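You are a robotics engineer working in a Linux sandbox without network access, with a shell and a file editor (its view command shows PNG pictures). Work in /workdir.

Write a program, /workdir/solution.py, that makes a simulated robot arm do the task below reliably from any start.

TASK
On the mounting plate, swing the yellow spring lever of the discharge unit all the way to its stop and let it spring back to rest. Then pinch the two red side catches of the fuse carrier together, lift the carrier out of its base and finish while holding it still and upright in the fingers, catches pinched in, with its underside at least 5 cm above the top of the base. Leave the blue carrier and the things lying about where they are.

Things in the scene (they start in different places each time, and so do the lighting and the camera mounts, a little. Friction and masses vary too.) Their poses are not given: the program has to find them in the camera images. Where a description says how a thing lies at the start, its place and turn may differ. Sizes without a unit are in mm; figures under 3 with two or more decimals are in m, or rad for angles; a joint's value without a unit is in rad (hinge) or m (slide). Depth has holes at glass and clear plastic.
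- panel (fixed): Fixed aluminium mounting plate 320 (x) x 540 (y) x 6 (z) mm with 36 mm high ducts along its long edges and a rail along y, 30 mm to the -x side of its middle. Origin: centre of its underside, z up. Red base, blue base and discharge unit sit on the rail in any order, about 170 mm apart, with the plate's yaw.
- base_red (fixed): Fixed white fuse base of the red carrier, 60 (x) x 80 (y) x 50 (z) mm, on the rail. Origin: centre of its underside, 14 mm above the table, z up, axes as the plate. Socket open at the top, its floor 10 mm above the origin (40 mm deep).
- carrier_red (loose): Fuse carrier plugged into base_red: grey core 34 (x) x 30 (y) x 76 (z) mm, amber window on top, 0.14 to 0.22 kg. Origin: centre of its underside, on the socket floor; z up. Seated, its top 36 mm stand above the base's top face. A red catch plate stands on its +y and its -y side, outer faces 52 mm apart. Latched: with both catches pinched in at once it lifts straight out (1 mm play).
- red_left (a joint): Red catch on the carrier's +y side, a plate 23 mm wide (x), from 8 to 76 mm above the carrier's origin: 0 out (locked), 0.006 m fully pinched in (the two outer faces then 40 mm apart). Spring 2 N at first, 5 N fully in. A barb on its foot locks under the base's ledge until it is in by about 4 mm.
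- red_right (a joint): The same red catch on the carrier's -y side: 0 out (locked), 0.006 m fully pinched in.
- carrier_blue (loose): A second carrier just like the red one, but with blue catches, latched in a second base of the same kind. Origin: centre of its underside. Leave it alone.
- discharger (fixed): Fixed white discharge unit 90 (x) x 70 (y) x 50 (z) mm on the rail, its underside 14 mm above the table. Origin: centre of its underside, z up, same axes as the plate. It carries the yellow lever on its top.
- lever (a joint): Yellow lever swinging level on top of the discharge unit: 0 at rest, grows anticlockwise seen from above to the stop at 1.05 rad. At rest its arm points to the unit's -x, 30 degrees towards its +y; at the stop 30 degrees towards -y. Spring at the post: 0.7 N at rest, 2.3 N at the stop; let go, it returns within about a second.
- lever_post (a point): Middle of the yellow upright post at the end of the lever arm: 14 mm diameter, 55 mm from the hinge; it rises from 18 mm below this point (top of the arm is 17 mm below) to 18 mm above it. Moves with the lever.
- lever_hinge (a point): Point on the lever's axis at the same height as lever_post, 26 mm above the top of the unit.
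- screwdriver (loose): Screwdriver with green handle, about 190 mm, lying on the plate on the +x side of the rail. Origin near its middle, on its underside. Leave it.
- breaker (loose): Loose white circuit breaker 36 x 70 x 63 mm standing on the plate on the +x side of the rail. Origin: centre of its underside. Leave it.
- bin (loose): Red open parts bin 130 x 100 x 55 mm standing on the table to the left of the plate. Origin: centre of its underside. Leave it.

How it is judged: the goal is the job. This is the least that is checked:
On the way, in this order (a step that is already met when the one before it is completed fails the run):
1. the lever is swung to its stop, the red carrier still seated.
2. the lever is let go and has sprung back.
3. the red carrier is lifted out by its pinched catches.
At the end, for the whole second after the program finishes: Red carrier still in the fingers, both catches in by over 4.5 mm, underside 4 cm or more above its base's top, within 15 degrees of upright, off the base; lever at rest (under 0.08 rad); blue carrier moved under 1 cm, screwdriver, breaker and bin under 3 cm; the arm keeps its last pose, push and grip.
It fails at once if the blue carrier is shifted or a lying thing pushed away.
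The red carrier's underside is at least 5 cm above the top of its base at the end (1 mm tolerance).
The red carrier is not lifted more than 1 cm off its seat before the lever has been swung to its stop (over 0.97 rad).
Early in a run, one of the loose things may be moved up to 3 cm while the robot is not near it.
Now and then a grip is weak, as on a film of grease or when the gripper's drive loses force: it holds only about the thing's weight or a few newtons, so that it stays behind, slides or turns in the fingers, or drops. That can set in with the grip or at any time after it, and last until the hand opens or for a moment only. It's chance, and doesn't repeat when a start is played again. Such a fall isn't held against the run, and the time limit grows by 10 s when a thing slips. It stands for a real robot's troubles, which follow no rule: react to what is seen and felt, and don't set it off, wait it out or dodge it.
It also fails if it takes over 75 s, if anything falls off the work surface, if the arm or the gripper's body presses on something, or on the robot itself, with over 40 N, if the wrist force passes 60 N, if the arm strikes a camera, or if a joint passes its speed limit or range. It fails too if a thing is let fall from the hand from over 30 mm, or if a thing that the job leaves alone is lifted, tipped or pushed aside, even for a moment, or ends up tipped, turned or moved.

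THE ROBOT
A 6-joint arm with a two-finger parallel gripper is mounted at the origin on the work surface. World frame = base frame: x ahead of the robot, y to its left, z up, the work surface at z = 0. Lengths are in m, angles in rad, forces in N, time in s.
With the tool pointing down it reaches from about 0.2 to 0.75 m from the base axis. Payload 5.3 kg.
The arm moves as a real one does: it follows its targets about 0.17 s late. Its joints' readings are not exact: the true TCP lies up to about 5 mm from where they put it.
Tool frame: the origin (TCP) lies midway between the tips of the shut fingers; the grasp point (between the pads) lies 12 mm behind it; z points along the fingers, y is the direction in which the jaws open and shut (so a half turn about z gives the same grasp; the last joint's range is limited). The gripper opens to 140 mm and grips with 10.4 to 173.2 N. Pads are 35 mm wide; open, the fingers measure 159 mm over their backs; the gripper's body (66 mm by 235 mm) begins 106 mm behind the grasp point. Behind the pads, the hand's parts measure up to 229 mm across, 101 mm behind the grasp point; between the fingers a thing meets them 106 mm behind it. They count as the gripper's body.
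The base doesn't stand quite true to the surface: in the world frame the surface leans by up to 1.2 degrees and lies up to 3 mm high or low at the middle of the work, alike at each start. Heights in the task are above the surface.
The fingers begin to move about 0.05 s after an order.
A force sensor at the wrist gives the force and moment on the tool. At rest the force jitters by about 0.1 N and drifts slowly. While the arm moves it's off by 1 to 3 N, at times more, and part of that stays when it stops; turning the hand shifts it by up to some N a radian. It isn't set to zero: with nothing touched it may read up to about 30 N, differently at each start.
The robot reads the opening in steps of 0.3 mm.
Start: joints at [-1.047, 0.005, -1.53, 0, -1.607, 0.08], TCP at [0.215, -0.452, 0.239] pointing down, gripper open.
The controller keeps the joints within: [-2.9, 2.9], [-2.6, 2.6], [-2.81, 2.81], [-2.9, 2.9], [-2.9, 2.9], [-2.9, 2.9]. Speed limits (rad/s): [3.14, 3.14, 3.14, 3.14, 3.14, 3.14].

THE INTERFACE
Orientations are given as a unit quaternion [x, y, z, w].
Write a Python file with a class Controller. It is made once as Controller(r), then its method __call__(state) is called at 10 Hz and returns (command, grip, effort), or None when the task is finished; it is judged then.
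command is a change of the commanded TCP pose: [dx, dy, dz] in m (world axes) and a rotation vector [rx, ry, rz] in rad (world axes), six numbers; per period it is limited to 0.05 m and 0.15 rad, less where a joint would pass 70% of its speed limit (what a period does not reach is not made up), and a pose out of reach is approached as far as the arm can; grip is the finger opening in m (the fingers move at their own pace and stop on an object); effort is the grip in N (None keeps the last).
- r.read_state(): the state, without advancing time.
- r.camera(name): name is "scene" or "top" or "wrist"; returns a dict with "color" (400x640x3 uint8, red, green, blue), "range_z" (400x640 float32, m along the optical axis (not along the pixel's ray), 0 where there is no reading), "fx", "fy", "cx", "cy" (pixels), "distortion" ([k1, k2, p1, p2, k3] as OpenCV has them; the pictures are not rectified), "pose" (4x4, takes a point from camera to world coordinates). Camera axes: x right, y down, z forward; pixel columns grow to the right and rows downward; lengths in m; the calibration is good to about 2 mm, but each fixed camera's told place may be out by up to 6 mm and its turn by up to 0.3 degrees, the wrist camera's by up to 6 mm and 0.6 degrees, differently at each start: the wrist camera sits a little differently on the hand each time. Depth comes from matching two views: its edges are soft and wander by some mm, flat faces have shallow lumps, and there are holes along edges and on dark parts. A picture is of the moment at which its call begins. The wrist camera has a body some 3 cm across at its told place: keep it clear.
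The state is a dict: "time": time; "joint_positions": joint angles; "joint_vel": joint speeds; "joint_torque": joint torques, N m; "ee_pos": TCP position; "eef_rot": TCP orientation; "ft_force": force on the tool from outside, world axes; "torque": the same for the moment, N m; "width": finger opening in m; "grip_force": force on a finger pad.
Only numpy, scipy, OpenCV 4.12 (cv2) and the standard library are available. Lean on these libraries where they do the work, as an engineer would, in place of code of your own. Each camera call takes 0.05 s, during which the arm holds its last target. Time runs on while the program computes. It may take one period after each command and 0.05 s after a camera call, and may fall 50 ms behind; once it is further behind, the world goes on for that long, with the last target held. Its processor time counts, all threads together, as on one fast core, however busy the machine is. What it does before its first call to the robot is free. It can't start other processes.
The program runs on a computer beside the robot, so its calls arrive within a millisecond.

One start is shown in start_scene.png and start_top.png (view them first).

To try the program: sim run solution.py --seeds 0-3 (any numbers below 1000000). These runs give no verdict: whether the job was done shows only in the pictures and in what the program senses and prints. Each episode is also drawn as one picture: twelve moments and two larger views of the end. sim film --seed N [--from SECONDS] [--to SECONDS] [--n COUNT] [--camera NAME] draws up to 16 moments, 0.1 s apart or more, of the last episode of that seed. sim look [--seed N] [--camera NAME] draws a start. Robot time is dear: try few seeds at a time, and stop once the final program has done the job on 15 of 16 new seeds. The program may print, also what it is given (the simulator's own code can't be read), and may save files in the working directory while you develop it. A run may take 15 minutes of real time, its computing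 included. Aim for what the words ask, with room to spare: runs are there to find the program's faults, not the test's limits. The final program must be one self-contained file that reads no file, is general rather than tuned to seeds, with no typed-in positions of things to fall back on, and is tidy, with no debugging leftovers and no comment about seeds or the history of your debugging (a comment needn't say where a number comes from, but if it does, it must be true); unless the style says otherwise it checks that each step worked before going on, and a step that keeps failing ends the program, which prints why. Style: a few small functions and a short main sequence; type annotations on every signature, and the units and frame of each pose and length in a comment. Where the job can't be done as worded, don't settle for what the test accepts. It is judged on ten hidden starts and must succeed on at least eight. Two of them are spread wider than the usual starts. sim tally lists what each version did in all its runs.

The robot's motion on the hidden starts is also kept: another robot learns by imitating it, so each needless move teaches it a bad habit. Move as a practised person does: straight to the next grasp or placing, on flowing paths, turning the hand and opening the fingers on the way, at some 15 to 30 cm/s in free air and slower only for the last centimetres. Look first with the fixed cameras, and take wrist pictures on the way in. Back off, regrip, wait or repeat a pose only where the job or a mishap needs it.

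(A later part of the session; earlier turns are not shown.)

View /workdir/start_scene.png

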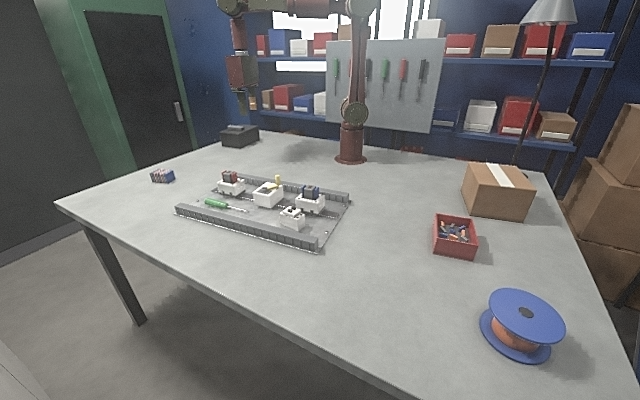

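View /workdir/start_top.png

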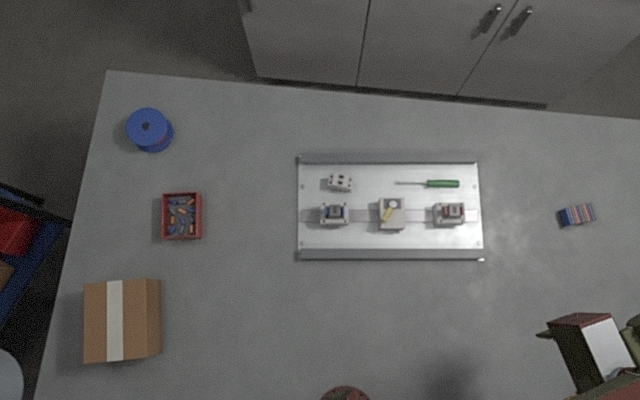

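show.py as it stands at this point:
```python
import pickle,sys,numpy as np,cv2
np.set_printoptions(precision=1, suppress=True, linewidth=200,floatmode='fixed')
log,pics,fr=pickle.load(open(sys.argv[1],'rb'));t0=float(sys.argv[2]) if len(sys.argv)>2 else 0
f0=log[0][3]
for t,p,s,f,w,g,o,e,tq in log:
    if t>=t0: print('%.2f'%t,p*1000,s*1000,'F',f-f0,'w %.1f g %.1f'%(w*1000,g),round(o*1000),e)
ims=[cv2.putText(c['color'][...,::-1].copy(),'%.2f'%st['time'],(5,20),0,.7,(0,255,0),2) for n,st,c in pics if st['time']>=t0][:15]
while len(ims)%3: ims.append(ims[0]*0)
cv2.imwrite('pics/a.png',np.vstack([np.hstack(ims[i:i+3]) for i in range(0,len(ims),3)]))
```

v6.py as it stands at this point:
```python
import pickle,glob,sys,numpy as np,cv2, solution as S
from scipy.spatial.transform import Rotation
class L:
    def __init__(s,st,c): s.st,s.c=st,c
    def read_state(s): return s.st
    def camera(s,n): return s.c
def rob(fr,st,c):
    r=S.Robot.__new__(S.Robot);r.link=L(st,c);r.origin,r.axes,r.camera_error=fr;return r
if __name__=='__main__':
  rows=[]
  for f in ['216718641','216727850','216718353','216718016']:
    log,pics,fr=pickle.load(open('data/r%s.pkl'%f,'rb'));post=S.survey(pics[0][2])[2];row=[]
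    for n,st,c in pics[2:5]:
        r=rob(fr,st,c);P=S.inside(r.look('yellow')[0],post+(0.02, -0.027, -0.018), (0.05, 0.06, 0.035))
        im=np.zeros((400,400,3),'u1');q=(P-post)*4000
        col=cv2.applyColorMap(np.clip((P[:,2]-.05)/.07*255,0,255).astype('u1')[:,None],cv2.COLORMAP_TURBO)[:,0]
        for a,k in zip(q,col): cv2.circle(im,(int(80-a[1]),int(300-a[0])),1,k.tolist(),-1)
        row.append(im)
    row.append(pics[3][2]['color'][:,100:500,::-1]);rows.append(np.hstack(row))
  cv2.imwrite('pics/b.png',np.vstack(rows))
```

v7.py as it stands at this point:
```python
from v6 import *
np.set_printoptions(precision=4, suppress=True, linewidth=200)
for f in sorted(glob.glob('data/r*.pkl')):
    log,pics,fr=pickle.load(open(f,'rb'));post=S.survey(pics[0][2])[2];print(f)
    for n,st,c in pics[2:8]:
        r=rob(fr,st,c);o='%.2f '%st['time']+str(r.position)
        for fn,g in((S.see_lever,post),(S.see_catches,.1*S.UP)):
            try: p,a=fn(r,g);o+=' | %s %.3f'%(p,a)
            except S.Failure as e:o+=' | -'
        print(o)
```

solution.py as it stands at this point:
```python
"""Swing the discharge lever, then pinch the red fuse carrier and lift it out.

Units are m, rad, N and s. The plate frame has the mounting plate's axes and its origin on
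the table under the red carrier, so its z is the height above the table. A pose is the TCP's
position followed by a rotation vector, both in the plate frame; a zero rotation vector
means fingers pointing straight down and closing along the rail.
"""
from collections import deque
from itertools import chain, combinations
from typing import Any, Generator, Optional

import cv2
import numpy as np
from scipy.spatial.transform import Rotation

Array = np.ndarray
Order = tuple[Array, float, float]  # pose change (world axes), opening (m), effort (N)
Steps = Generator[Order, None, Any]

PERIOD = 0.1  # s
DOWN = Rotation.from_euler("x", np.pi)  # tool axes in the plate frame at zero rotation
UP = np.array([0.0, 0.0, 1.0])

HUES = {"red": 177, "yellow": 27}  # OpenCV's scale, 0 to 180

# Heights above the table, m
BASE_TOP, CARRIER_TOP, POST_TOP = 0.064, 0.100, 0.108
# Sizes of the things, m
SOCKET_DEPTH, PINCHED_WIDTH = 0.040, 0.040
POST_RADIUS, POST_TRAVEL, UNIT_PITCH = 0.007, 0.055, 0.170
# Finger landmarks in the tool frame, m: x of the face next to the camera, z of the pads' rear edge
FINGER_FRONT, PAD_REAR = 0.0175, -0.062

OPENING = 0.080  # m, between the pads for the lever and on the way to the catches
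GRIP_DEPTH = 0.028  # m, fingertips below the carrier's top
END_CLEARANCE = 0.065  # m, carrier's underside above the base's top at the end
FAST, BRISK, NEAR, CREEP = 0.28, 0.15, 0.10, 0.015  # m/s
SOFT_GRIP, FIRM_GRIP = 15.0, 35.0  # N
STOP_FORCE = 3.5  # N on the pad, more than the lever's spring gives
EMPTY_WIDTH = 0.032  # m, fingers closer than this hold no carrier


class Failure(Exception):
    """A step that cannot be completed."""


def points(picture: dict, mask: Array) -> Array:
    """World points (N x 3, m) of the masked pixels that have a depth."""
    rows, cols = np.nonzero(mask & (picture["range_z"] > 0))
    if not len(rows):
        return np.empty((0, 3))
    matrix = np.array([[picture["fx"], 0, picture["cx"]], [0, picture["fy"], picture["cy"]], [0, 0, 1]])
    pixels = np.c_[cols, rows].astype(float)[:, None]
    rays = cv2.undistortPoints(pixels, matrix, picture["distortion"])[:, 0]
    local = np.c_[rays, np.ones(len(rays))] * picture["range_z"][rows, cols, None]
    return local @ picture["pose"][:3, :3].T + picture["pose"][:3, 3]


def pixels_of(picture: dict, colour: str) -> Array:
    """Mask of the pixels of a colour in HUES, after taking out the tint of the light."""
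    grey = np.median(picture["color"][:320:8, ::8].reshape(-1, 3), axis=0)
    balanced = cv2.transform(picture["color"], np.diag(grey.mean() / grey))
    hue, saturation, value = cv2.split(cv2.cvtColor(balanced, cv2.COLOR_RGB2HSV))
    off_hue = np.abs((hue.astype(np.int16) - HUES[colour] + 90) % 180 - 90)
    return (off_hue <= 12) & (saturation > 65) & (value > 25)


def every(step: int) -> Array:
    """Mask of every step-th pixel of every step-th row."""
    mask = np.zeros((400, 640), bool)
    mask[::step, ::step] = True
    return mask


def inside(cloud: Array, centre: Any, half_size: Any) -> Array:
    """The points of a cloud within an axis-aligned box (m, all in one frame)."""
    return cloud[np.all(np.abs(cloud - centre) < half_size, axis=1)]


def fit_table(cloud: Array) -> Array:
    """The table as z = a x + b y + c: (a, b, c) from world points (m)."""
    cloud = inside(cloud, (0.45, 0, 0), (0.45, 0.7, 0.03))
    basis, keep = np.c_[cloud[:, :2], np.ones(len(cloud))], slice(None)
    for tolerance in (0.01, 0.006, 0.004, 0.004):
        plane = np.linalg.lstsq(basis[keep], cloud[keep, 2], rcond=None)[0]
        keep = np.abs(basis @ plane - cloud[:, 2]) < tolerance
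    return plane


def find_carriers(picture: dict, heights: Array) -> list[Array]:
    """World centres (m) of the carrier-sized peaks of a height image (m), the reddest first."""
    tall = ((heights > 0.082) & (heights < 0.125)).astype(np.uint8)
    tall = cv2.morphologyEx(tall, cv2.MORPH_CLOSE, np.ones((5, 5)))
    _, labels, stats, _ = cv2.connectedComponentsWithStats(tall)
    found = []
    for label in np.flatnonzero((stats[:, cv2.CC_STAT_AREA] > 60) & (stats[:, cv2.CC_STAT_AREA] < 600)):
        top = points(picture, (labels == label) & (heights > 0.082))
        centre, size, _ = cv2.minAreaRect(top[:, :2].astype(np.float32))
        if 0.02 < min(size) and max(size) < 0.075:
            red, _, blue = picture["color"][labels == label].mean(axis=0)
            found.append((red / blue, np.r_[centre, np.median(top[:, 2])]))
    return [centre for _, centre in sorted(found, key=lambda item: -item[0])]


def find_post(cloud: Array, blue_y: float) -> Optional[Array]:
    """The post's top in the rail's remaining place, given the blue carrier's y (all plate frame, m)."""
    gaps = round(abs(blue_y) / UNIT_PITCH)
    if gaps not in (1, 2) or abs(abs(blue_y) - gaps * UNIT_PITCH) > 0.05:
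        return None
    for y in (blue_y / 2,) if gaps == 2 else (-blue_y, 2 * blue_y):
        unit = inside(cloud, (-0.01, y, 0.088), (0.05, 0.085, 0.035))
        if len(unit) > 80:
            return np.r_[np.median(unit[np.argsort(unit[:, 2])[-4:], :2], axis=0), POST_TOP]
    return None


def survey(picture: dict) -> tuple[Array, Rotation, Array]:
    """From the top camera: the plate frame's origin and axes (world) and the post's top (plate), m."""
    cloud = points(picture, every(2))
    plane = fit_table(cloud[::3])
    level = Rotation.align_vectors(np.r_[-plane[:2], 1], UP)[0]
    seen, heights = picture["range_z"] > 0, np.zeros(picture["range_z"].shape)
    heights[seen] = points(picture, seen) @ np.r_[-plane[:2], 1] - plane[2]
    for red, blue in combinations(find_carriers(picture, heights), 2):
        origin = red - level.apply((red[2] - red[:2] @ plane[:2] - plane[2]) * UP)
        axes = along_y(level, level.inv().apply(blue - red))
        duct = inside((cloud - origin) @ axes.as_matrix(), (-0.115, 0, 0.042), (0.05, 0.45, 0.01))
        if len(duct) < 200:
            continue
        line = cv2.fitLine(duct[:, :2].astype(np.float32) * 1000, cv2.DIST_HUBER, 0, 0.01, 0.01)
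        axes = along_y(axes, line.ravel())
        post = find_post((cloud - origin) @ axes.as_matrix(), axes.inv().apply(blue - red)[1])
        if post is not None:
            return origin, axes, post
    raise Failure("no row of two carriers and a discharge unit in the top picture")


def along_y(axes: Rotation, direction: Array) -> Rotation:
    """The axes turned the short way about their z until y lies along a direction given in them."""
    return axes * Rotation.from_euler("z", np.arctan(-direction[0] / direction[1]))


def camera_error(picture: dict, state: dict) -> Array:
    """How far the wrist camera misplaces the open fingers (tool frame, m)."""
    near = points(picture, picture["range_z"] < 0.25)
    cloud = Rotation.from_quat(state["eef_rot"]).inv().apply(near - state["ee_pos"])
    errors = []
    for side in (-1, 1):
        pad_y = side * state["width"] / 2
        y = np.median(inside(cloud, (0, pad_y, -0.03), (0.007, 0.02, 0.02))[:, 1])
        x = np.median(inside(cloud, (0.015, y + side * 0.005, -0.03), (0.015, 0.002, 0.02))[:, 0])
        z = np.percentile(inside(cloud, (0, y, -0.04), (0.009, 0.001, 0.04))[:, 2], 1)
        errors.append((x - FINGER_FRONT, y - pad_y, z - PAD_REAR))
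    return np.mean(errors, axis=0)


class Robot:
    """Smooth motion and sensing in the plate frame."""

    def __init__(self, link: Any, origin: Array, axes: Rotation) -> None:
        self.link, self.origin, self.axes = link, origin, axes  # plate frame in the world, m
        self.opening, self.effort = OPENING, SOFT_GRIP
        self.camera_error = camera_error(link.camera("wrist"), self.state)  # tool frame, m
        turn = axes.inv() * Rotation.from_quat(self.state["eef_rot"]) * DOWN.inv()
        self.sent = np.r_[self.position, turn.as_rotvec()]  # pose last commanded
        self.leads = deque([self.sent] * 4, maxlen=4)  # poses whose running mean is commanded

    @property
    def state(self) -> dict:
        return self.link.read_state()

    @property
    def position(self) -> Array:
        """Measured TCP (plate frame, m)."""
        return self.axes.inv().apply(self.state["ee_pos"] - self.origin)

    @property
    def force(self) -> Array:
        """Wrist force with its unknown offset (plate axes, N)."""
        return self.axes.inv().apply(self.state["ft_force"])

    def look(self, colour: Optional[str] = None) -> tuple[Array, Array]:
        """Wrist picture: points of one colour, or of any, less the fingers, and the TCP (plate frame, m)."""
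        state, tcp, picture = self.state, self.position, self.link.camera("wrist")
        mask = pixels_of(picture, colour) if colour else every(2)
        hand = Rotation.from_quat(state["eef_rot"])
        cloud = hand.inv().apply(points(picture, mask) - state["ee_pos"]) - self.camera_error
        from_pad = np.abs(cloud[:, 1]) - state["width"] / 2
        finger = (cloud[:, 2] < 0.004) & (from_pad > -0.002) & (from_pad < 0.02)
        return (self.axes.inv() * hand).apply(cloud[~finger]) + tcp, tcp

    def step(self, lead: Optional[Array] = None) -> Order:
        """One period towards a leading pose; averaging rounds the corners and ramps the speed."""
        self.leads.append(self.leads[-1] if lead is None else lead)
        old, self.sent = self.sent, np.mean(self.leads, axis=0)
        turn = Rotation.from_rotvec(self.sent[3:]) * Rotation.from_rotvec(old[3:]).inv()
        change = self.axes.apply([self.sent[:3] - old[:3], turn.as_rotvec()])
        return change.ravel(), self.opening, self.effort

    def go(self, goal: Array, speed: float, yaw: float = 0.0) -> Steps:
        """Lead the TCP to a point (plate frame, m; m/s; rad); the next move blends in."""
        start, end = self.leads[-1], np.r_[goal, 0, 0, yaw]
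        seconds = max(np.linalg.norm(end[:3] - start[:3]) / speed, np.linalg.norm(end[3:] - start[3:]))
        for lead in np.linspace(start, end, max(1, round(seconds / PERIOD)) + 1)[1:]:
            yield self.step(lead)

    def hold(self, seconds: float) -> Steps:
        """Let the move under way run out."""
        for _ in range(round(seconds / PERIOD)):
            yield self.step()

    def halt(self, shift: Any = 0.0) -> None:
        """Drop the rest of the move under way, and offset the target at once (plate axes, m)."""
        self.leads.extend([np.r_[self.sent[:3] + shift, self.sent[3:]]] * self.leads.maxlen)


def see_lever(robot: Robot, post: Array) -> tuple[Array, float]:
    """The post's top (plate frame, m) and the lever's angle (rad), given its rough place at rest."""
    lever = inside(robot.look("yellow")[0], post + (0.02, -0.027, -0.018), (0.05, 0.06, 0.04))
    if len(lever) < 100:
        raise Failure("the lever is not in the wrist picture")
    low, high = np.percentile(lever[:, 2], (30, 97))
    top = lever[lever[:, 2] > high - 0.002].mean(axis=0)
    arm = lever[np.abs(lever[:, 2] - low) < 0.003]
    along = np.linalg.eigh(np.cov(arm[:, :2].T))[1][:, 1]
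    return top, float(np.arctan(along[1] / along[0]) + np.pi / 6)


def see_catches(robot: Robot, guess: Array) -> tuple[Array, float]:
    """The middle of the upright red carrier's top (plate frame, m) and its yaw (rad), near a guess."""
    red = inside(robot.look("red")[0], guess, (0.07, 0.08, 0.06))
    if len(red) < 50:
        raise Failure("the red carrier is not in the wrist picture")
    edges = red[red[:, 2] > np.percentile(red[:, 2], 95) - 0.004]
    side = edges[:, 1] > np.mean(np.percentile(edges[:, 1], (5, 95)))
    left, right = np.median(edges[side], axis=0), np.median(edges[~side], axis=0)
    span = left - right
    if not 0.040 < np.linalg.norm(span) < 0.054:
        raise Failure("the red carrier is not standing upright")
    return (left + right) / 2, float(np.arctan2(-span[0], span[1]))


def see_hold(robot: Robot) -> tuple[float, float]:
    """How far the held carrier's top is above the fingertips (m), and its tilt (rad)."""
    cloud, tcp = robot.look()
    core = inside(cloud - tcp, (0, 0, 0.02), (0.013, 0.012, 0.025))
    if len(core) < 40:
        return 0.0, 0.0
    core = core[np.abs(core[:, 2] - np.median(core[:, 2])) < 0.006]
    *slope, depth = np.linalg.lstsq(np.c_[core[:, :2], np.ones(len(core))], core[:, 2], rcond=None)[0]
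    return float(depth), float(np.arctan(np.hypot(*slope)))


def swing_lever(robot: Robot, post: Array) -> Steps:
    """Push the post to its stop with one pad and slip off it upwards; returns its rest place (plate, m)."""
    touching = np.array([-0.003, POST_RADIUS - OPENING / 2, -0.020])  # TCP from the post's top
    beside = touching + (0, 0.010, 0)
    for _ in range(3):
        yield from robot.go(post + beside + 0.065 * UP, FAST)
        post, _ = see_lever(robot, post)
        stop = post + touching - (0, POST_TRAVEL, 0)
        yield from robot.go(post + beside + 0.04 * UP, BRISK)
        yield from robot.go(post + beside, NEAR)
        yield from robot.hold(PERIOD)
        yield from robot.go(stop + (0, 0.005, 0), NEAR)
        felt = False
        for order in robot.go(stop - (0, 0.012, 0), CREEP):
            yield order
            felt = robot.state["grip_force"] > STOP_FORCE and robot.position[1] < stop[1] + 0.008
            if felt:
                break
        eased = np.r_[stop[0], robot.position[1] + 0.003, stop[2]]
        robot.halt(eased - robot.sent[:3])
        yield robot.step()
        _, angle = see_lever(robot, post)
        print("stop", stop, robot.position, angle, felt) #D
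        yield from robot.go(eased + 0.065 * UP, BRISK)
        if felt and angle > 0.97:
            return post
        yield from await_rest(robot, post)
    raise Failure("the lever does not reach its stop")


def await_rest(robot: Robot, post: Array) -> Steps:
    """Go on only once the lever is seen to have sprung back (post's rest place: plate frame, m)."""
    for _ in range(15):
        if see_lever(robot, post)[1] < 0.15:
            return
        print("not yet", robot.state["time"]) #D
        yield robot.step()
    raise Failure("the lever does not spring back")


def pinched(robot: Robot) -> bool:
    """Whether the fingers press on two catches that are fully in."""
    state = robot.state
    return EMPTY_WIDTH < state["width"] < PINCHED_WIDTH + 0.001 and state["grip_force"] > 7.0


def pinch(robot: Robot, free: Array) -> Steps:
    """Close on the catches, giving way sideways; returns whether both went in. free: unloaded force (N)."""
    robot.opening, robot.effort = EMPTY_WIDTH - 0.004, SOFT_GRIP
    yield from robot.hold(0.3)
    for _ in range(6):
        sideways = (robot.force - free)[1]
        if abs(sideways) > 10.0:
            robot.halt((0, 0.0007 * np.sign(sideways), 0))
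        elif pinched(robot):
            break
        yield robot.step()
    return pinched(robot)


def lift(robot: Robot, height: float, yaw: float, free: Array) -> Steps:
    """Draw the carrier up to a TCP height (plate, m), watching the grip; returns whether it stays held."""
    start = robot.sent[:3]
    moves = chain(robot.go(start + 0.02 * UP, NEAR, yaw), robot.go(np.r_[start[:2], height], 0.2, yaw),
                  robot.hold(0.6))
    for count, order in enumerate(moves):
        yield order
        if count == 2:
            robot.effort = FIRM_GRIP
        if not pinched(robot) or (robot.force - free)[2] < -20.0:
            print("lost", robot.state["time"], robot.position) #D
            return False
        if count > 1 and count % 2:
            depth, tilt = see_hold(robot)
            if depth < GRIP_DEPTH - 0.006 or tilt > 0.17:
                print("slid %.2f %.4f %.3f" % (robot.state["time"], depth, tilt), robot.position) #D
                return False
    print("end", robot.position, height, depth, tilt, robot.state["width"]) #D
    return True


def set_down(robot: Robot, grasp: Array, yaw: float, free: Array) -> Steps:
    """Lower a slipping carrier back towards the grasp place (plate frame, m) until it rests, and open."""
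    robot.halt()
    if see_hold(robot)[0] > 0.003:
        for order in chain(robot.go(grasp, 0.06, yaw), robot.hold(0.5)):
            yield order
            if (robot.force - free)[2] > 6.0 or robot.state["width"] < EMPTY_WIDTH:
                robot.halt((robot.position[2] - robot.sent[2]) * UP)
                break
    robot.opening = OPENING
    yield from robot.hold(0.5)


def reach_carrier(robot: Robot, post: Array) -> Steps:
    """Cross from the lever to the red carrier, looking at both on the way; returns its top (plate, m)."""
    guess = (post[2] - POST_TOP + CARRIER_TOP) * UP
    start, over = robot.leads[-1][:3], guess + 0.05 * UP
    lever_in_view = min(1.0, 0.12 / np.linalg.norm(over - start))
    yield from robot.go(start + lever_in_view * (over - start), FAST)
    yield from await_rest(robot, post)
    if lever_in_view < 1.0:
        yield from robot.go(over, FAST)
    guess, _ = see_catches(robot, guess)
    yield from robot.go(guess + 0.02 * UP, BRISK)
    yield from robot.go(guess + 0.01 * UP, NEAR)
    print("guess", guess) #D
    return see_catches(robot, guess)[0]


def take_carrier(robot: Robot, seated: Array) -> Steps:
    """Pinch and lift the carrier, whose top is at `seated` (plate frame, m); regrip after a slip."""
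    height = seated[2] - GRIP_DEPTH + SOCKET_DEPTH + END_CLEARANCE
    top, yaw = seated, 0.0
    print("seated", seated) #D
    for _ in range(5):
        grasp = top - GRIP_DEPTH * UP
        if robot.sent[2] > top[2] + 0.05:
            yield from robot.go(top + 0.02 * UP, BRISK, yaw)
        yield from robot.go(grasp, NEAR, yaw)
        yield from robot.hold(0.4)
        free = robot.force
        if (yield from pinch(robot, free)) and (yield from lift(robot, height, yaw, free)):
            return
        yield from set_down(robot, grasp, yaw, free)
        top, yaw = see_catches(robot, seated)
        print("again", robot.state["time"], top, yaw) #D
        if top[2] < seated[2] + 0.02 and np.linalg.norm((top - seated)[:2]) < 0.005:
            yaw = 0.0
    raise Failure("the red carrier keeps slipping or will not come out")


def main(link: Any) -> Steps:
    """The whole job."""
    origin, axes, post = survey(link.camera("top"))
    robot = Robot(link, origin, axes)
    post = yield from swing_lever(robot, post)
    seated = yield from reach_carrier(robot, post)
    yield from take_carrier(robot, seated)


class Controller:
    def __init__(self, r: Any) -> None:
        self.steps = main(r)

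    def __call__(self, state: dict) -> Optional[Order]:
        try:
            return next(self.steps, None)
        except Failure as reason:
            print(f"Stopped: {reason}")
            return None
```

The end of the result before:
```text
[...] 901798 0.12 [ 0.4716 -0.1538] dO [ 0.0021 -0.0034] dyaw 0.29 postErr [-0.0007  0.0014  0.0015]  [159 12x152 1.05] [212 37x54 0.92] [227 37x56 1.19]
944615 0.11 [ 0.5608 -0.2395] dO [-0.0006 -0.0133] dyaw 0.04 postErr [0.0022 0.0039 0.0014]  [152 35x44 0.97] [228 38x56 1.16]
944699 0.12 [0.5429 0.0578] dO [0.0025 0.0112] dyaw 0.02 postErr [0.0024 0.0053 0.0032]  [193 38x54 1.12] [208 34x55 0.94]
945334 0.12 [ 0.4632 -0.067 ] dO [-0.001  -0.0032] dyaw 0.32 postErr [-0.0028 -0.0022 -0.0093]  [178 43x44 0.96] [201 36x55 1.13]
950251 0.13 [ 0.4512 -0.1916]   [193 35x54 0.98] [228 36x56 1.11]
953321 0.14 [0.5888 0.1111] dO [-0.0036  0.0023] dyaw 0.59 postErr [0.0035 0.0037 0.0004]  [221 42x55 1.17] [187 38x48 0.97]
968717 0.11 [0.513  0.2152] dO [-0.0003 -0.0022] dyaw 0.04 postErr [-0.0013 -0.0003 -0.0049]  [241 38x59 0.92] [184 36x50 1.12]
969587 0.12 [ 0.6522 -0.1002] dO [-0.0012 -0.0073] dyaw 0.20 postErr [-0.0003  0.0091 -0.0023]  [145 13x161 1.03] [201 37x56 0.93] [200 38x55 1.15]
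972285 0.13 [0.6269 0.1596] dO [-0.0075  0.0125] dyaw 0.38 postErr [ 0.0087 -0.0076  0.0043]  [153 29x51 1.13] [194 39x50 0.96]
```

```bash
cd /workdir; python3 - <<'E'
s=open('solution.py').read()
s=s.replace('''    cloud = points(picture, every(2))
    plane = fit_table(cloud[::3])
    level = Rotation.align_vectors(np.r_[-plane[:2], 1], UP)[0]
    seen, heights = picture["range_z"] > 0, np.zeros(picture["range_z"].shape)
    heights[seen] = points(picture, seen) @ np.r_[-plane[:2], 1] - plane[2]
''','''    seen, heights = picture["range_z"] > 0, np.zeros(picture["range_z"].shape)
    dense = points(picture, seen)
    cloud, plane = dense[::4], fit_table(dense[::13])
    normal = np.r_[-plane[:2], 1]
    level = Rotation.align_vectors(normal, UP)[0]
    heights[seen] = dense @ normal - plane[2]
''').replace("red - level.apply((red[2] - red[:2] @ plane[:2] - plane[2]) * UP)","red - (red @ normal - plane[2]) * normal")
a=s.index('def every');b=s.index('def inside');s=s[:a]+s[b:]
s=s.replace("if colour else every(2)",'if colour else picture["range_z"] < 0.27').replace("points of one colour, or of any, less the fingers, and the TCP (plate frame, m).","points of one colour, or all near ones, less the fingers; and the TCP (plate, m).")
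s=s.replace("if len(core) < 40:","if len(core) < 150:")
s=s.replace("eased + 0.065 * UP","eased + 0.075 * UP")
a=s.index('def lift');b=s.index('def reach_carrier')
s=s[:a]+'''def lift(robot: Robot, height: float, yaw: float, free: Array) -> Steps:
    """Draw the carrier up to a TCP height (plate, m); returns whether it ends pinched, upright and still."""
    start, depth = robot.sent[:3], GRIP_DEPTH
    moves = chain(robot.go(start + 0.02 * UP, NEAR, yaw), robot.go(np.r_[start[:2], height], 0.2, yaw),
                  robot.hold(3.0))
    for count, order in enumerate(moves):
        yield order
        if count == 2:
            robot.effort = FIRM_GRIP
        if not pinched(robot) or (robot.force - free)[2] < -20.0:
            print("lost", robot.state["time"], robot.position) #D
            return False
        if count > 1 and count % 2:
            before, (depth, tilt) = depth, see_hold(robot)
            if depth < GRIP_DEPTH - 0.006 or tilt > 0.17:
                print("slid %.2f %.4f %.3f" % (robot.state["time"], depth, tilt), robot.position) #D
                return False
            if robot.position[2] > height - 0.003 and before - depth < 0.0005:
                print("end", robot.position, height, depth, tilt, robot.state["width"]) #D
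                return True
    return False


def set_down(robot: Robot, seated: Array, yaw: float, free: Array) -> Steps:
    """Lower a slipping carrier until it rests, at most to its seat (top's place: plate, m), and open."""
    robot.halt()
    robot.effort = SOFT_GRIP
    depth, _ = see_hold(robot)
    if depth > 0.003 and robot.sent[2] > seated[2] - depth + 0.003:
        for order in chain(robot.go(np.r_[robot.sent[:2], seated[2] - depth], 0.06, yaw), robot.hold(0.5)):
            yield order
            if (robot.force - free)[2] > 6.0 or robot.state["width"] < EMPTY_WIDTH:
                robot.halt((robot.position[2] - robot.sent[2]) * UP)
                break
    robot.opening = OPENING
    yield from robot.hold(0.5)


'''+s[b:]
s=s.replace("set_down(robot, grasp, yaw, free)","set_down(robot, seated, yaw, free)")
s=s.replace('''        grasp = top - GRIP_DEPTH * UP
''','').replace("robot.go(grasp, NEAR, yaw)","robot.go(top - GRIP_DEPTH * UP, NEAR, yaw)")
open('solution.py','w').write(s)
E
cat > hook.txt <<'E'
_H={'n':0,'runs':0}
def HOOK(s,st,o):
    rb=s.l.robot
    if 'k' not in _H: _H['k']=int(abs(st['ft_force'][0])*1000)%len(CASES) if len(CASES)>1 else 0
    at,w,n=CASES[_H['k']]
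    if _H['n'] and o[1]>0.07: _H['n']=999
    if o[1]<0.03 and (rb.position[2]>at or _H['n']) and _H['n']<n:
        if not _H['n']: print('INJECT',CASES[_H['k']],st['time'],rb.position)
        _H['n']+=1
        return o[0],w,o[2]
    return o
E
for c in "15 (0.14,0.047,99)" "18 (0.0,0.049,99)" "19 (0.08,0.056,2)" "20 (0.11,0.0505,99)"; do set -- $c; (cat solution.py wrap.txt; echo "CASES=[$2]"; cat hook.txt) > devh$1.py;  sim run devh$1.py --seeds $1 | grep -v drawn; done
```

```text
seed 15: ran (14.6 s)
  peaks (forces smoothed over 0.04 s; joint_speed as a share of its limit): {'wrist_N': 20.84, 'joint_speed': 0.23}
  printed:
    stop [-0.0315  0.2855  0.0877] [-0.0303  0.2844  0.0886] 1.0910910245940708 True
    guess [0.0013 0.0016 0.0987]
    seated [0.0012 0.0017 0.0995]
    INJECT (0.14, 0.047, 99) 8.75 [0.001  0.0006 0.1573]
    lost 8.9 [0.0013 0.0005 0.1671]
    again 11.3 [ 0.003  -0.003   0.1238] 0.026103417936286125
    end [ 0.003  -0.0035  0.1764] 0.17648080663440524 0.02658069355282467 0.08100292612638708 0.037364999999999995
    log /workdir/data/r217167504.pkl
1 run
seed 18: ran (11.75 s)
  peaks (forces smoothed over 0.04 s; joint_speed as a share of its limit): {'wrist_N': 16.6, 'joint_speed': 0.22}
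  printed:
    stop [-0.0304  0.1123  0.0893] [-0.0291  0.1114  0.09  ] 1.0772648844861719 True
    guess [0.0013 0.001  0.1009]
    seated [0.0009 0.0005 0.1013]
    INJECT (0.0, 0.049, 99) 6.95 [0.0008 0.0005 0.0759]
    again 8.45 [ 0.0012 -0.0001  0.1016] -0.010600429230986782
    end [ 0.0015 -0.0009  0.176 ] 0.17826731251641645 0.028599255052110334 0.007194022628752305 0.036835
    log /workdir/data/r217205180.pkl
1 run
seed 19: ran (12.4 s)
  peaks (forces smoothed over 0.04 s; joint_speed as a share of its limit): {'wrist_N': 30.83, 'joint_speed': 0.2}
  printed:
    stop [-0.0311  0.1006  0.0904] [-0.0295  0.0997  0.0914] 1.0657543747669096 True
    guess [-0.001  -0.0024  0.1017]
    seated [-0.001  -0.0029  0.1023]
    INJECT (0.08, 0.056, 2) 7.35 [-0.0018 -0.0034  0.0857]
    lost 7.5 [-0.0019 -0.0035  0.0987]
    again 9.0 [-0.0018 -0.0031  0.1025] -0.023745956935394656
    end [-0.0017 -0.0039  0.1774] 0.17931858634162295 0.02669436043277172 0.0038884842210298995 0.03657
    log /workdir/data/r217246815.pkl
1 run
seed 20: ran (13.15 s)
  peaks (forces smoothed over 0.04 s; joint_speed as a share of its limit): {'wrist_N': 17.44, 'joint_speed': 0.19}
  printed:
    stop [-0.0289 -0.2249  0.0825] [-0.0263 -0.2264  0.0832] 1.0913411971137448 True
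    guess [-0.001   0.0088  0.095 ]
    seated [0.     0.0086 0.0944]
    INJECT (0.11, 0.0505, 99) 7.5 [-0.0008  0.008   0.1154]
    lost 7.65 [-0.0003  0.0083  0.1314]
    again 9.85 [0.0012 0.0088 0.1203] -0.000845173382671345
    end [0.0013 0.0079 0.1715] 0.17141699568935195 0.028010672630827942 0.012368441646626595 0.036835
    log /workdir/data/r217279958.pkl
1 run
```

```bash
cd /workdir; python3 show.py data/r217246815.pkl 6.6 | head -32;  python3 show.py data/r217167504.pkl 8.6
```

View /workdir/pics/a.png

```text
6.65 [-0.9 -3.2 77.1] [-1.0 -2.9 74.3] F [ 0.7  0.7 -0.8] w 80.0 g 0.0 80 15.0
6.75 [-0.8 -3.2 75.6] [-1.0 -2.9 74.3] F [ 0.5  0.8 -0.3] w 73.4 g 0.0 28 15.0
6.85 [-0.6 -3.2 75.3] [-1.0 -2.9 74.3] F [0.0 0.9 3.2] w 47.4 g 3.4 28 15.0
6.95 [-0.4 -3.3 75.4] [-1.0 -2.9 74.3] F [-0.7  1.5 13.6] w 39.0 g 14.8 28 15.0
7.05 [-0.4 -3.2 75.4] [-1.0 -2.9 76.8] F [-0.5  1.5 12.2] w 39.0 g 15.1 28 15.0
7.15 [-0.4 -3.3 75.4] [-1.0 -2.9 81.8] F [-0.4  1.4 12.5] w 39.0 g 15.0 28 15.0
7.25 [-0.7 -3.3 75.5] [-1.0 -2.9 92.1] F [ 1.5  0.8 -2.9] w 38.7 g 15.1 28 15.0
7.35 [-1.8 -3.3 80.1] [ -1.0  -2.9 107.8] F [ 5.1  0.5 -5.5] w 36.6 g 34.9 28 35.0
7.50 [-1.9 -3.5 98.7] [ -1.0  -2.9 126.2] F [ 1.7  0.6 -2.3] w 43.2 g 3.9 28 35.0
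7.65 [ -1.1  -3.5 118.6] [ -1.0  -2.9 124.8] F [1.0 0.4 1.9] w 55.4 g 0.0 28 15.0
7.75 [ -0.7  -3.6 123.3] [ -1.0  -2.9 121.9] F [0.5 0.5 0.5] w 49.6 g 0.0 28 15.0
7.85 [ -0.7  -3.5 123.5] [ -1.0  -2.9 117.6] F [ 0.7  0.8 -1.9] w 37.4 g 14.6 28 15.0
7.95 [ -0.8  -3.6 123.3] [ -1.0  -2.9 111.9] F [-0.5  0.4  0.5] w 37.4 g 15.0 28 15.0
8.05 [ -0.2  -3.5 119.9] [ -1.0  -2.9 106.2] F [ 0.5  0.6 -1.6] w 37.4 g 15.0 28 15.0
8.15 [  0.2  -3.4 115.1] [ -1.0  -2.9 100.5] F [ 0.6  0.8 -1.5] w 37.4 g 15.0 28 15.0
8.25 [  0.2  -3.4 109.1] [-1.0 -2.9 94.7] F [ 0.4  0.7 -1.4] w 37.4 g 15.0 28 15.0
8.35 [ -0.2  -3.4 101.9] [-1.0 -2.9 89.0] F [ 0.2  0.8 -1.6] w 37.4 g 15.0 28 15.0
8.45 [ 1.2 -3.1 97.9] [-1.0 -2.9 83.3] F [-3.2 10.1 31.1] w 38.2 g 15.2 28 15.0
8.55 [ 1.8 -3.2 94.0] [-1.0 -2.9 97.9] F [2.4 1.4 5.0] w 45.0 g 3.5 80 15.0
8.65 [ 1.4 -3.2 93.3] [-1.0 -2.9 97.9] F [ 1.4  1.5 -1.0] w 70.2 g 0.0 80 15.0
8.75 [-1.5 -3.5 93.5] [-1.0 -2.9 97.9] F [-0.1  0.4 -1.1] w 78.7 g 0.0 80 15.0
8.85 [-2.2 -3.5 94.8] [-1.0 -2.9 97.9] F [ 0.5  0.9 -0.5] w 79.8 g 0.0 80 15.0
8.95 [-1.7 -3.5 96.1] [-1.0 -2.9 97.9] F [ 0.4  0.8 -0.4] w 80.0 g 0.0 80 15.0
9.10 [-1.2 -3.4 97.1] [-1.1 -2.9 95.0] F [ 0.7  0.9 -0.1] w 80.0 g 0.0 80 15.0
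9.20 [-1.2 -3.4 97.1] [-1.3 -2.9 89.1] F [ 0.4  0.8 -0.3] w 80.0 g 0.0 80 15.0
9.30 [-0.5 -3.4 96.3] [-1.5 -3.0 83.3] F [0.2 0.8 0.9] w 80.0 g 0.0 80 15.0
9.40 [ 0.1 -3.3 90.8] [-1.7 -3.1 77.5] F [ 1.0  0.8 -0.1] w 80.0 g 0.0 80 15.0
9.50 [-0.7 -3.3 83.9] [-1.8 -3.1 74.5] F [ 0.5  1.3 -0.6] w 80.0 g 0.0 80 15.0
9.60 [-1.4 -3.3 78.8] [-1.8 -3.1 74.5] F [ 0.3  1.1 -1.3] w 80.0 g 0.0 80 15.0
9.70 [-1.7 -3.3 76.4] [-1.8 -3.1 74.5] F [ 0.5  1.0 -0.2] w 73.4 g 0.0 28 15.0
9.80 [-1.6 -3.3 75.7] [-1.8 -3.1 74.5] F [-0.1  0.6  4.3] w 47.4 g 3.4 28 15.0
9.90 [-1.3 -3.4 75.8] [-1.8 -3.1 74.5] F [-1.2  1.2 14.5] w 39.0 g 14.7 28 15.0
8.65 [  0.9   0.8 136.6] [  1.2   1.7 160.5] F [-1.1  0.5 -1.0] w 36.6 g 35.0 28 35.0
8.75 [  0.8   0.7 150.6] [  1.2   1.7 171.2] F [-0.8 -0.2 -0.6] w 36.6 g 35.0 28 35.0
8.90 [  1.3   0.5 167.1] [  1.2   1.7 176.5] F [-1.0 -0.2  0.1] w 42.4 g 4.2 28 35.0
9.05 [  1.2   0.4 174.5] [  1.2   1.7 174.9] F [-0.9 -0.2 -0.0] w 46.9 g 3.2 28 15.0
9.15 [  1.1   0.4 175.2] [  1.2   1.7 171.8] F [-0.9  0.1 -1.8] w 47.2 g 3.2 28 15.0
9.25 [  1.2   0.4 175.2] [  1.2   1.7 167.2] F [-1.1 -0.0 -1.0] w 47.2 g 3.2 28 15.0
9.35 [  1.0   0.5 173.6] [  1.2   1.7 161.0] F [-0.8  0.1 -0.4] w 47.2 g 3.2 28 15.0
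9.45 [  1.5   0.4 168.3] [  1.2   1.7 154.9] F [-1.2  0.1 -1.3] w 47.2 g 3.2 28 15.0
9.55 [  1.5   0.5 162.2] [  1.2   1.7 148.7] F [-0.9 -0.3 -1.4] w 47.2 g 3.2 28 15.0
9.65 [  1.6   0.7 156.3] [  1.2   1.7 142.5] F [-1.4  0.1 -1.0] w 47.2 g 3.2 28 15.0
9.75 [  1.7   1.0 149.8] [  1.2   1.7 136.3] F [-1.0 -0.6 -0.8] w 47.2 g 3.2 28 15.0
9.85 [  1.6   1.2 142.7] [  1.2   1.7 130.2] F [-0.4  0.5 -0.9] w 47.2 g 3.2 28 15.0
9.95 [  1.4   1.3 135.6] [  1.2   1.7 124.0] F [-0.6  0.3 -0.9] w 47.2 g 3.2 28 15.0
10.05 [  1.4   1.4 128.8] [  1.2   1.7 117.8] F [-0.3  0.4 -0.9] w 47.2 g 3.2 28 15.0
10.15 [  1.3   1.4 122.3] [  1.2   1.7 111.6] F [-1.2 -0.6 -0.8] w 47.2 g 3.2 28 15.0
10.25 [  1.3   1.5 115.9] [  1.2   1.7 105.5] F [-1.2 -0.4 -0.3] w 47.2 g 3.2 28 15.0
10.35 [  1.3   1.6 109.7] [ 1.2  1.7 99.3] F [-1.2 -0.0 -1.2] w 47.2 g 3.2 28 15.0
10.45 [  1.4   1.6 103.5] [ 1.2  1.7 93.1] F [-0.8 -0.4 -0.8] w 47.2 g 3.2 28 15.0
10.55 [ 1.4  1.6 97.4] [ 1.2  1.7 86.9] F [-2.0 -1.0  5.4] w 47.2 g 3.0 28 15.0
10.65 [ 2.0  1.6 91.9] [ 1.2  1.7 80.8] F [-1.7 -3.2  6.0] w 47.2 g 3.3 28 15.0
10.75 [ 2.3  1.6 86.3] [ 1.2  1.7 76.1] F [-0.5 -5.4  8.7] w 47.2 g 4.1 28 15.0
10.85 [ 3.0  1.6 82.9] [ 1.2  1.7 86.3] F [-0.3 -2.1  4.9] w 53.8 g 2.6 80 15.0
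10.95 [ 2.5  1.7 82.3] [ 1.2  1.7 86.3] F [-2.1 -0.7 -0.7] w 75.0 g 0.0 80 15.0
11.05 [ 1.9  1.7 82.3] [ 1.2  1.7 86.3] F [-0.6  0.3 -0.2] w 79.5 g 0.0 80 15.0
11.15 [-0.1  1.9 82.4] [ 1.2  1.7 86.3] F [-1.0  0.1  0.8] w 80.0 g 0.0 80 15.0
11.25 [-0.5  2.0 83.0] [ 1.2  1.7 86.3] F [-1.0  0.1  0.5] w 80.0 g 0.0 80 15.0
11.40 [ 0.3  1.9 84.5] [ 1.6  0.6 88.7] F [-0.8 -0.4 -0.0] w 80.0 g 0.0 80 15.0
11.50 [ 1.0  1.8 86.3] [ 2.1 -0.6 91.0] F [-0.6 -0.0  0.2] w 80.0 g 0.0 80 15.0
11.60 [ 1.7  0.9 88.7] [ 2.5 -1.8 93.4] F [-0.7  0.1  0.7] w 80.0 g 0.0 80 15.0
11.70 [ 2.2 -0.5 91.2] [ 3.0 -3.0 95.8] F [-0.9 -0.1  0.5] w 80.0 g 0.0 80 15.0
11.80 [ 2.7 -1.9 93.6] [ 3.0 -3.0 95.8] F [-0.5 -0.2  0.6] w 80.0 g 0.0 80 15.0
11.90 [ 2.8 -2.8 94.7] [ 3.0 -3.0 95.8] F [-1.0 -0.4  0.7] w 73.4 g 0.0 28 15.0
12.00 [ 2.8 -3.0 95.1] [ 3.0 -3.0 95.8] F [-0.9  0.3 -0.8] w 47.4 g 3.9 28 15.0
12.10 [ 2.8 -2.8 95.5] [ 3.0 -3.0 95.8] F [-0.9  0.3 -1.2] w 39.8 g 14.4 28 15.0
12.20 [ 2.7 -2.8 95.8] [ 3.0 -3.0 98.3] F [-1.5  0.2 -1.8] w 39.8 g 14.5 28 15.0
12.30 [ 2.9 -2.8 97.6] [  3.0  -3.0 103.3] F [-1.1 -0.2 -1.4] w 39.8 g 14.4 28 15.0
12.40 [  2.9  -2.8 101.6] [  3.0  -3.0 113.4] F [-0.9 -0.1 -1.5] w 39.8 g 14.4 28 15.0
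12.50 [  2.9  -2.9 109.2] [  3.0  -3.0 128.5] F [-1.1 -0.0 -2.6] w 37.4 g 33.7 28 35.0
12.65 [  3.5  -3.1 125.4] [  3.0  -3.0 146.2] F [-0.7 -0.1 -2.3] w 37.4 g 33.7 28 35.0
12.75 [  3.2  -3.2 138.0] [  3.0  -3.0 161.3] F [-0.7  0.6 -1.5] w 37.4 g 33.7 28 35.0
12.90 [  3.6  -3.4 157.1] [  3.0  -3.0 171.4] F [-0.6 -0.3 -1.0] w 37.4 g 33.7 28 35.0
13.00 [  3.3  -3.5 166.0] [  3.0  -3.0 176.5] F [-0.5 -0.2 -0.7] w 37.4 g 33.7 28 35.0
13.15 [  3.2  -3.6 174.6] [  3.0  -3.0 176.5] F [-0.8  0.1 -0.0] w 37.4 g 33.7 28 35.0
13.25 [  3.1  -3.5 176.2] [  3.0  -3.0 176.5] F [-0.8 -0.4 -0.8] w 37.4 g 33.7 28 35.0
```

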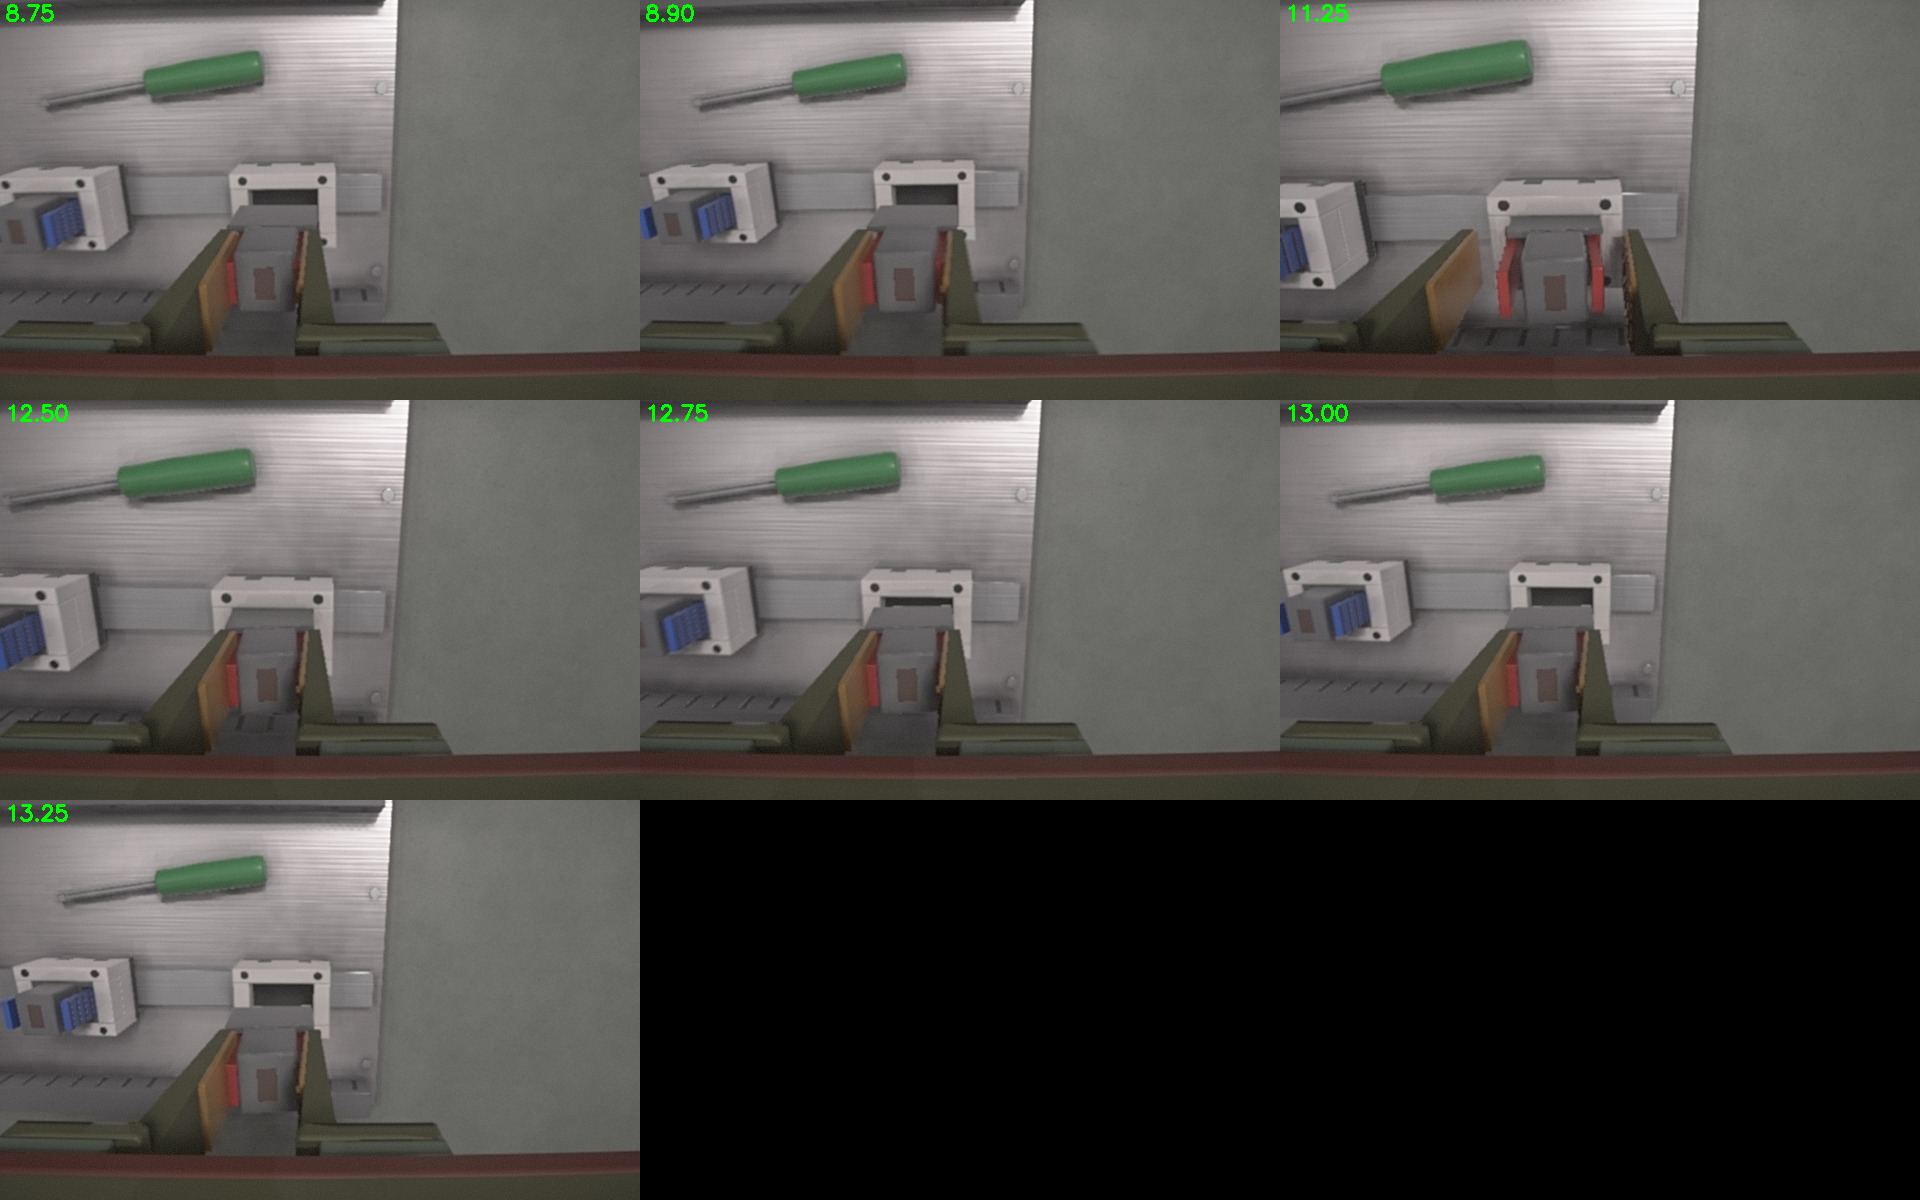

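```bash
cd /workdir; python3 - <<'E'
s=open('solution.py').read()
a=s.index('def set_down');b=s.index('def reach_carrier')
s=s[:a]+'''def set_down(robot: Robot, seat: float, free: Array) -> Steps:
    """Lower a slipping carrier until it rests, and open. seat: height of its top when seated (plate, m)."""
    robot.halt()
    robot.effort = SOFT_GRIP
    for _ in range(25):
        depth, _ = see_hold(robot)
        lowest = seat - min(depth, GRIP_DEPTH)
        if depth < 0.003 or robot.position[2] < lowest + 0.003:
            break
        if (robot.force - free)[2] > 5.0:
            robot.halt((robot.position[2] - robot.sent[2]) * UP)
            break
        lead = robot.leads[-1].copy()
        lead[2] = max(lead[2] - 0.008, lowest)
        yield robot.step(lead)
    robot.halt()
    robot.opening = OPENING
    yield from robot.hold(0.4)


'''+s[b:]
s=s.replace("set_down(robot, seated, yaw, free)","set_down(robot, seated[2], free)")
s=s.replace('''            if robot.position[2] > height - 0.003 and before - depth < 0.0005:
''','''            arrived = robot.position[2] > height - 0.005 and np.abs(robot.state["joint_vel"]).max() < 0.02
            if arrived and before - depth < 0.0005:
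''')
open('solution.py','w').write(s)
E
cat > v9.py <<'E'
from v6 import *
np.set_printoptions(precision=3, suppress=True, linewidth=200)
src=open('solution.py').read()
alt={};exec(src.replace('saturation > 65','saturation > 100').replace('off_hue <= 12','off_hue <= 8'),alt)
for f in sorted(glob.glob('data/r*.pkl')):
    log,pics,fr=pickle.load(open(f,'rb'))
    if not fr: continue
    post=S.survey(pics[0][2])[2];o=f[-10:-4]
    def cnt(i,col,ce,h):
        st,c=pics[i][1:];r=rob(fr,st,c);r2=alt['Robot'].__new__(alt['Robot']);r2.__dict__=r.__dict__
        return '%d/%d'%(len(S.inside(r.look(col)[0],ce,h)),len(S.inside(r2.look(col)[0],ce,h)))
    print(o,'yellow',[cnt(i,'yellow',post+(.02,-.027,-.018),(.05,.06,.04)) for i in(2,3,4)],'red',[cnt(i,'red',(0,0,.1),(.04,.05,.012)) for i in(5,6) if i<len(pics)])
E
python3 v9.py
for c in "19 (0.08,0.056,2)" "21 (0.15,0.047,99)"; do set -- $c; (cat solution.py wrap.txt; echo "CASES=[$2]"; cat hook.txt) > devh.py;  sim run devh.py --seeds $1 | grep -v drawn; done
```

```text
538762 yellow ['1325/875', '2432/1830', '0/0'] red []
547546 yellow ['1537/941', '2574/2049', '1065/591'] red ['931/596', '811/559']
718016 yellow ['1581/1259', '2406/1827', '1666/1288'] red ['583/412', '607/388']
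718353 yellow ['1576/1274', '2801/2383', '1862/1528'] red ['405/389', '435/301']
718641 yellow ['1331/892', '2394/1682', '1569/856'] red ['530/456', '386/260']
727850 yellow ['1307/1008', '2533/2180', '1527/1192'] red ['483/407', '388/228']
900232 yellow ['1505/1165', '2563/2004', '1405/1017'] red ['722/620', '560/492']
900251 yellow ['1520/1076', '2453/2052', '1409/1100'] red ['963/527', '832/578']
901798 yellow ['1543/1222', '2523/2119', '1627/1294'] red ['570/502', '577/500']
944615 yellow ['1650/1303', '2892/2440', '1737/1347'] red ['640/518', '599/471']
944699 yellow ['1335/958', '2355/1889', '1317/893'] red ['910/678', '681/477']
945334 yellow ['1162/5', '2525/1891', '1449/392'] red ['434/343', '415/337']
953321 yellow ['1375/986', '2415/1861', '1380/995'] red ['822/476', '615/449']
968717 yellow ['1485/1084', '2689/2214', '1445/1089'] red ['642/560', '490/443']
969587 yellow ['1610/1259', '2486/1800', '1604/1174'] red ['459/250', '495/305']
972285 yellow ['1673/1247', '2632/2207', '1503/1121'] red ['885/425', '828/651']
167504 yellow ['1369/882', '2681/2106', '1520/1045'] red ['526/285', '492/334']
205180 yellow ['1592/1233', '2606/2164', '1596/1185'] red ['638/424', '546/393']
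246815 yellow ['1452/1110', '2468/1401', '1473/1137'] red ['542/365', '458/312']
279958 yellow ['1496/986', '2399/1721', '1384/961'] red ['622/509', '516/399']
seed 19: ran (12.7 s)
  peaks (forces smoothed over 0.04 s; joint_speed as a share of its limit): {'wrist_N': 14.53, 'joint_speed': 0.2}
  printed:
    stop [-0.0311  0.1006  0.0904] [-0.0295  0.0997  0.0914] 1.0657543747669096 True
    guess [-0.001  -0.0024  0.1017]
    seated [-0.001  -0.0029  0.1023]
    INJECT (0.08, 0.056, 2) 7.35 [-0.0018 -0.0034  0.0857]
    lost 7.5 [-0.0019 -0.0035  0.0987]
    again 9.05 [-0.0023 -0.0035  0.1024] -0.012268226644615144
    end [-0.0023 -0.0041  0.1795] 0.17931858634162295 0.02710849310561059 0.010282171601417173 0.03657
    log /workdir/data/r217372952.pkl
1 run
seed 21: ran (13.35 s)
  peaks (forces smoothed over 0.04 s; joint_speed as a share of its limit): {'wrist_N': 22.12, 'joint_speed': 0.2}
  printed:
    stop [-0.0361  0.0996  0.0831] [-0.0347  0.099   0.0832] 1.117389416624886 True
    guess [-0.0031 -0.0016  0.0958]
    seated [-0.0033 -0.0021  0.096 ]
    INJECT (0.15, 0.047, 99) 7.45 [-0.0036 -0.0031  0.1536]
    lost 7.6 [-0.0032 -0.0032  0.1635]
    again 10.05 [-0.0036 -0.0028  0.1221] 0.0007017518536610693
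    end [-0.0036 -0.0031  0.173 ] 0.17297568871714852 0.029950120639430658 0.004886553835533381 0.036835
    log /workdir/data/r217417198.pkl
1 run
```

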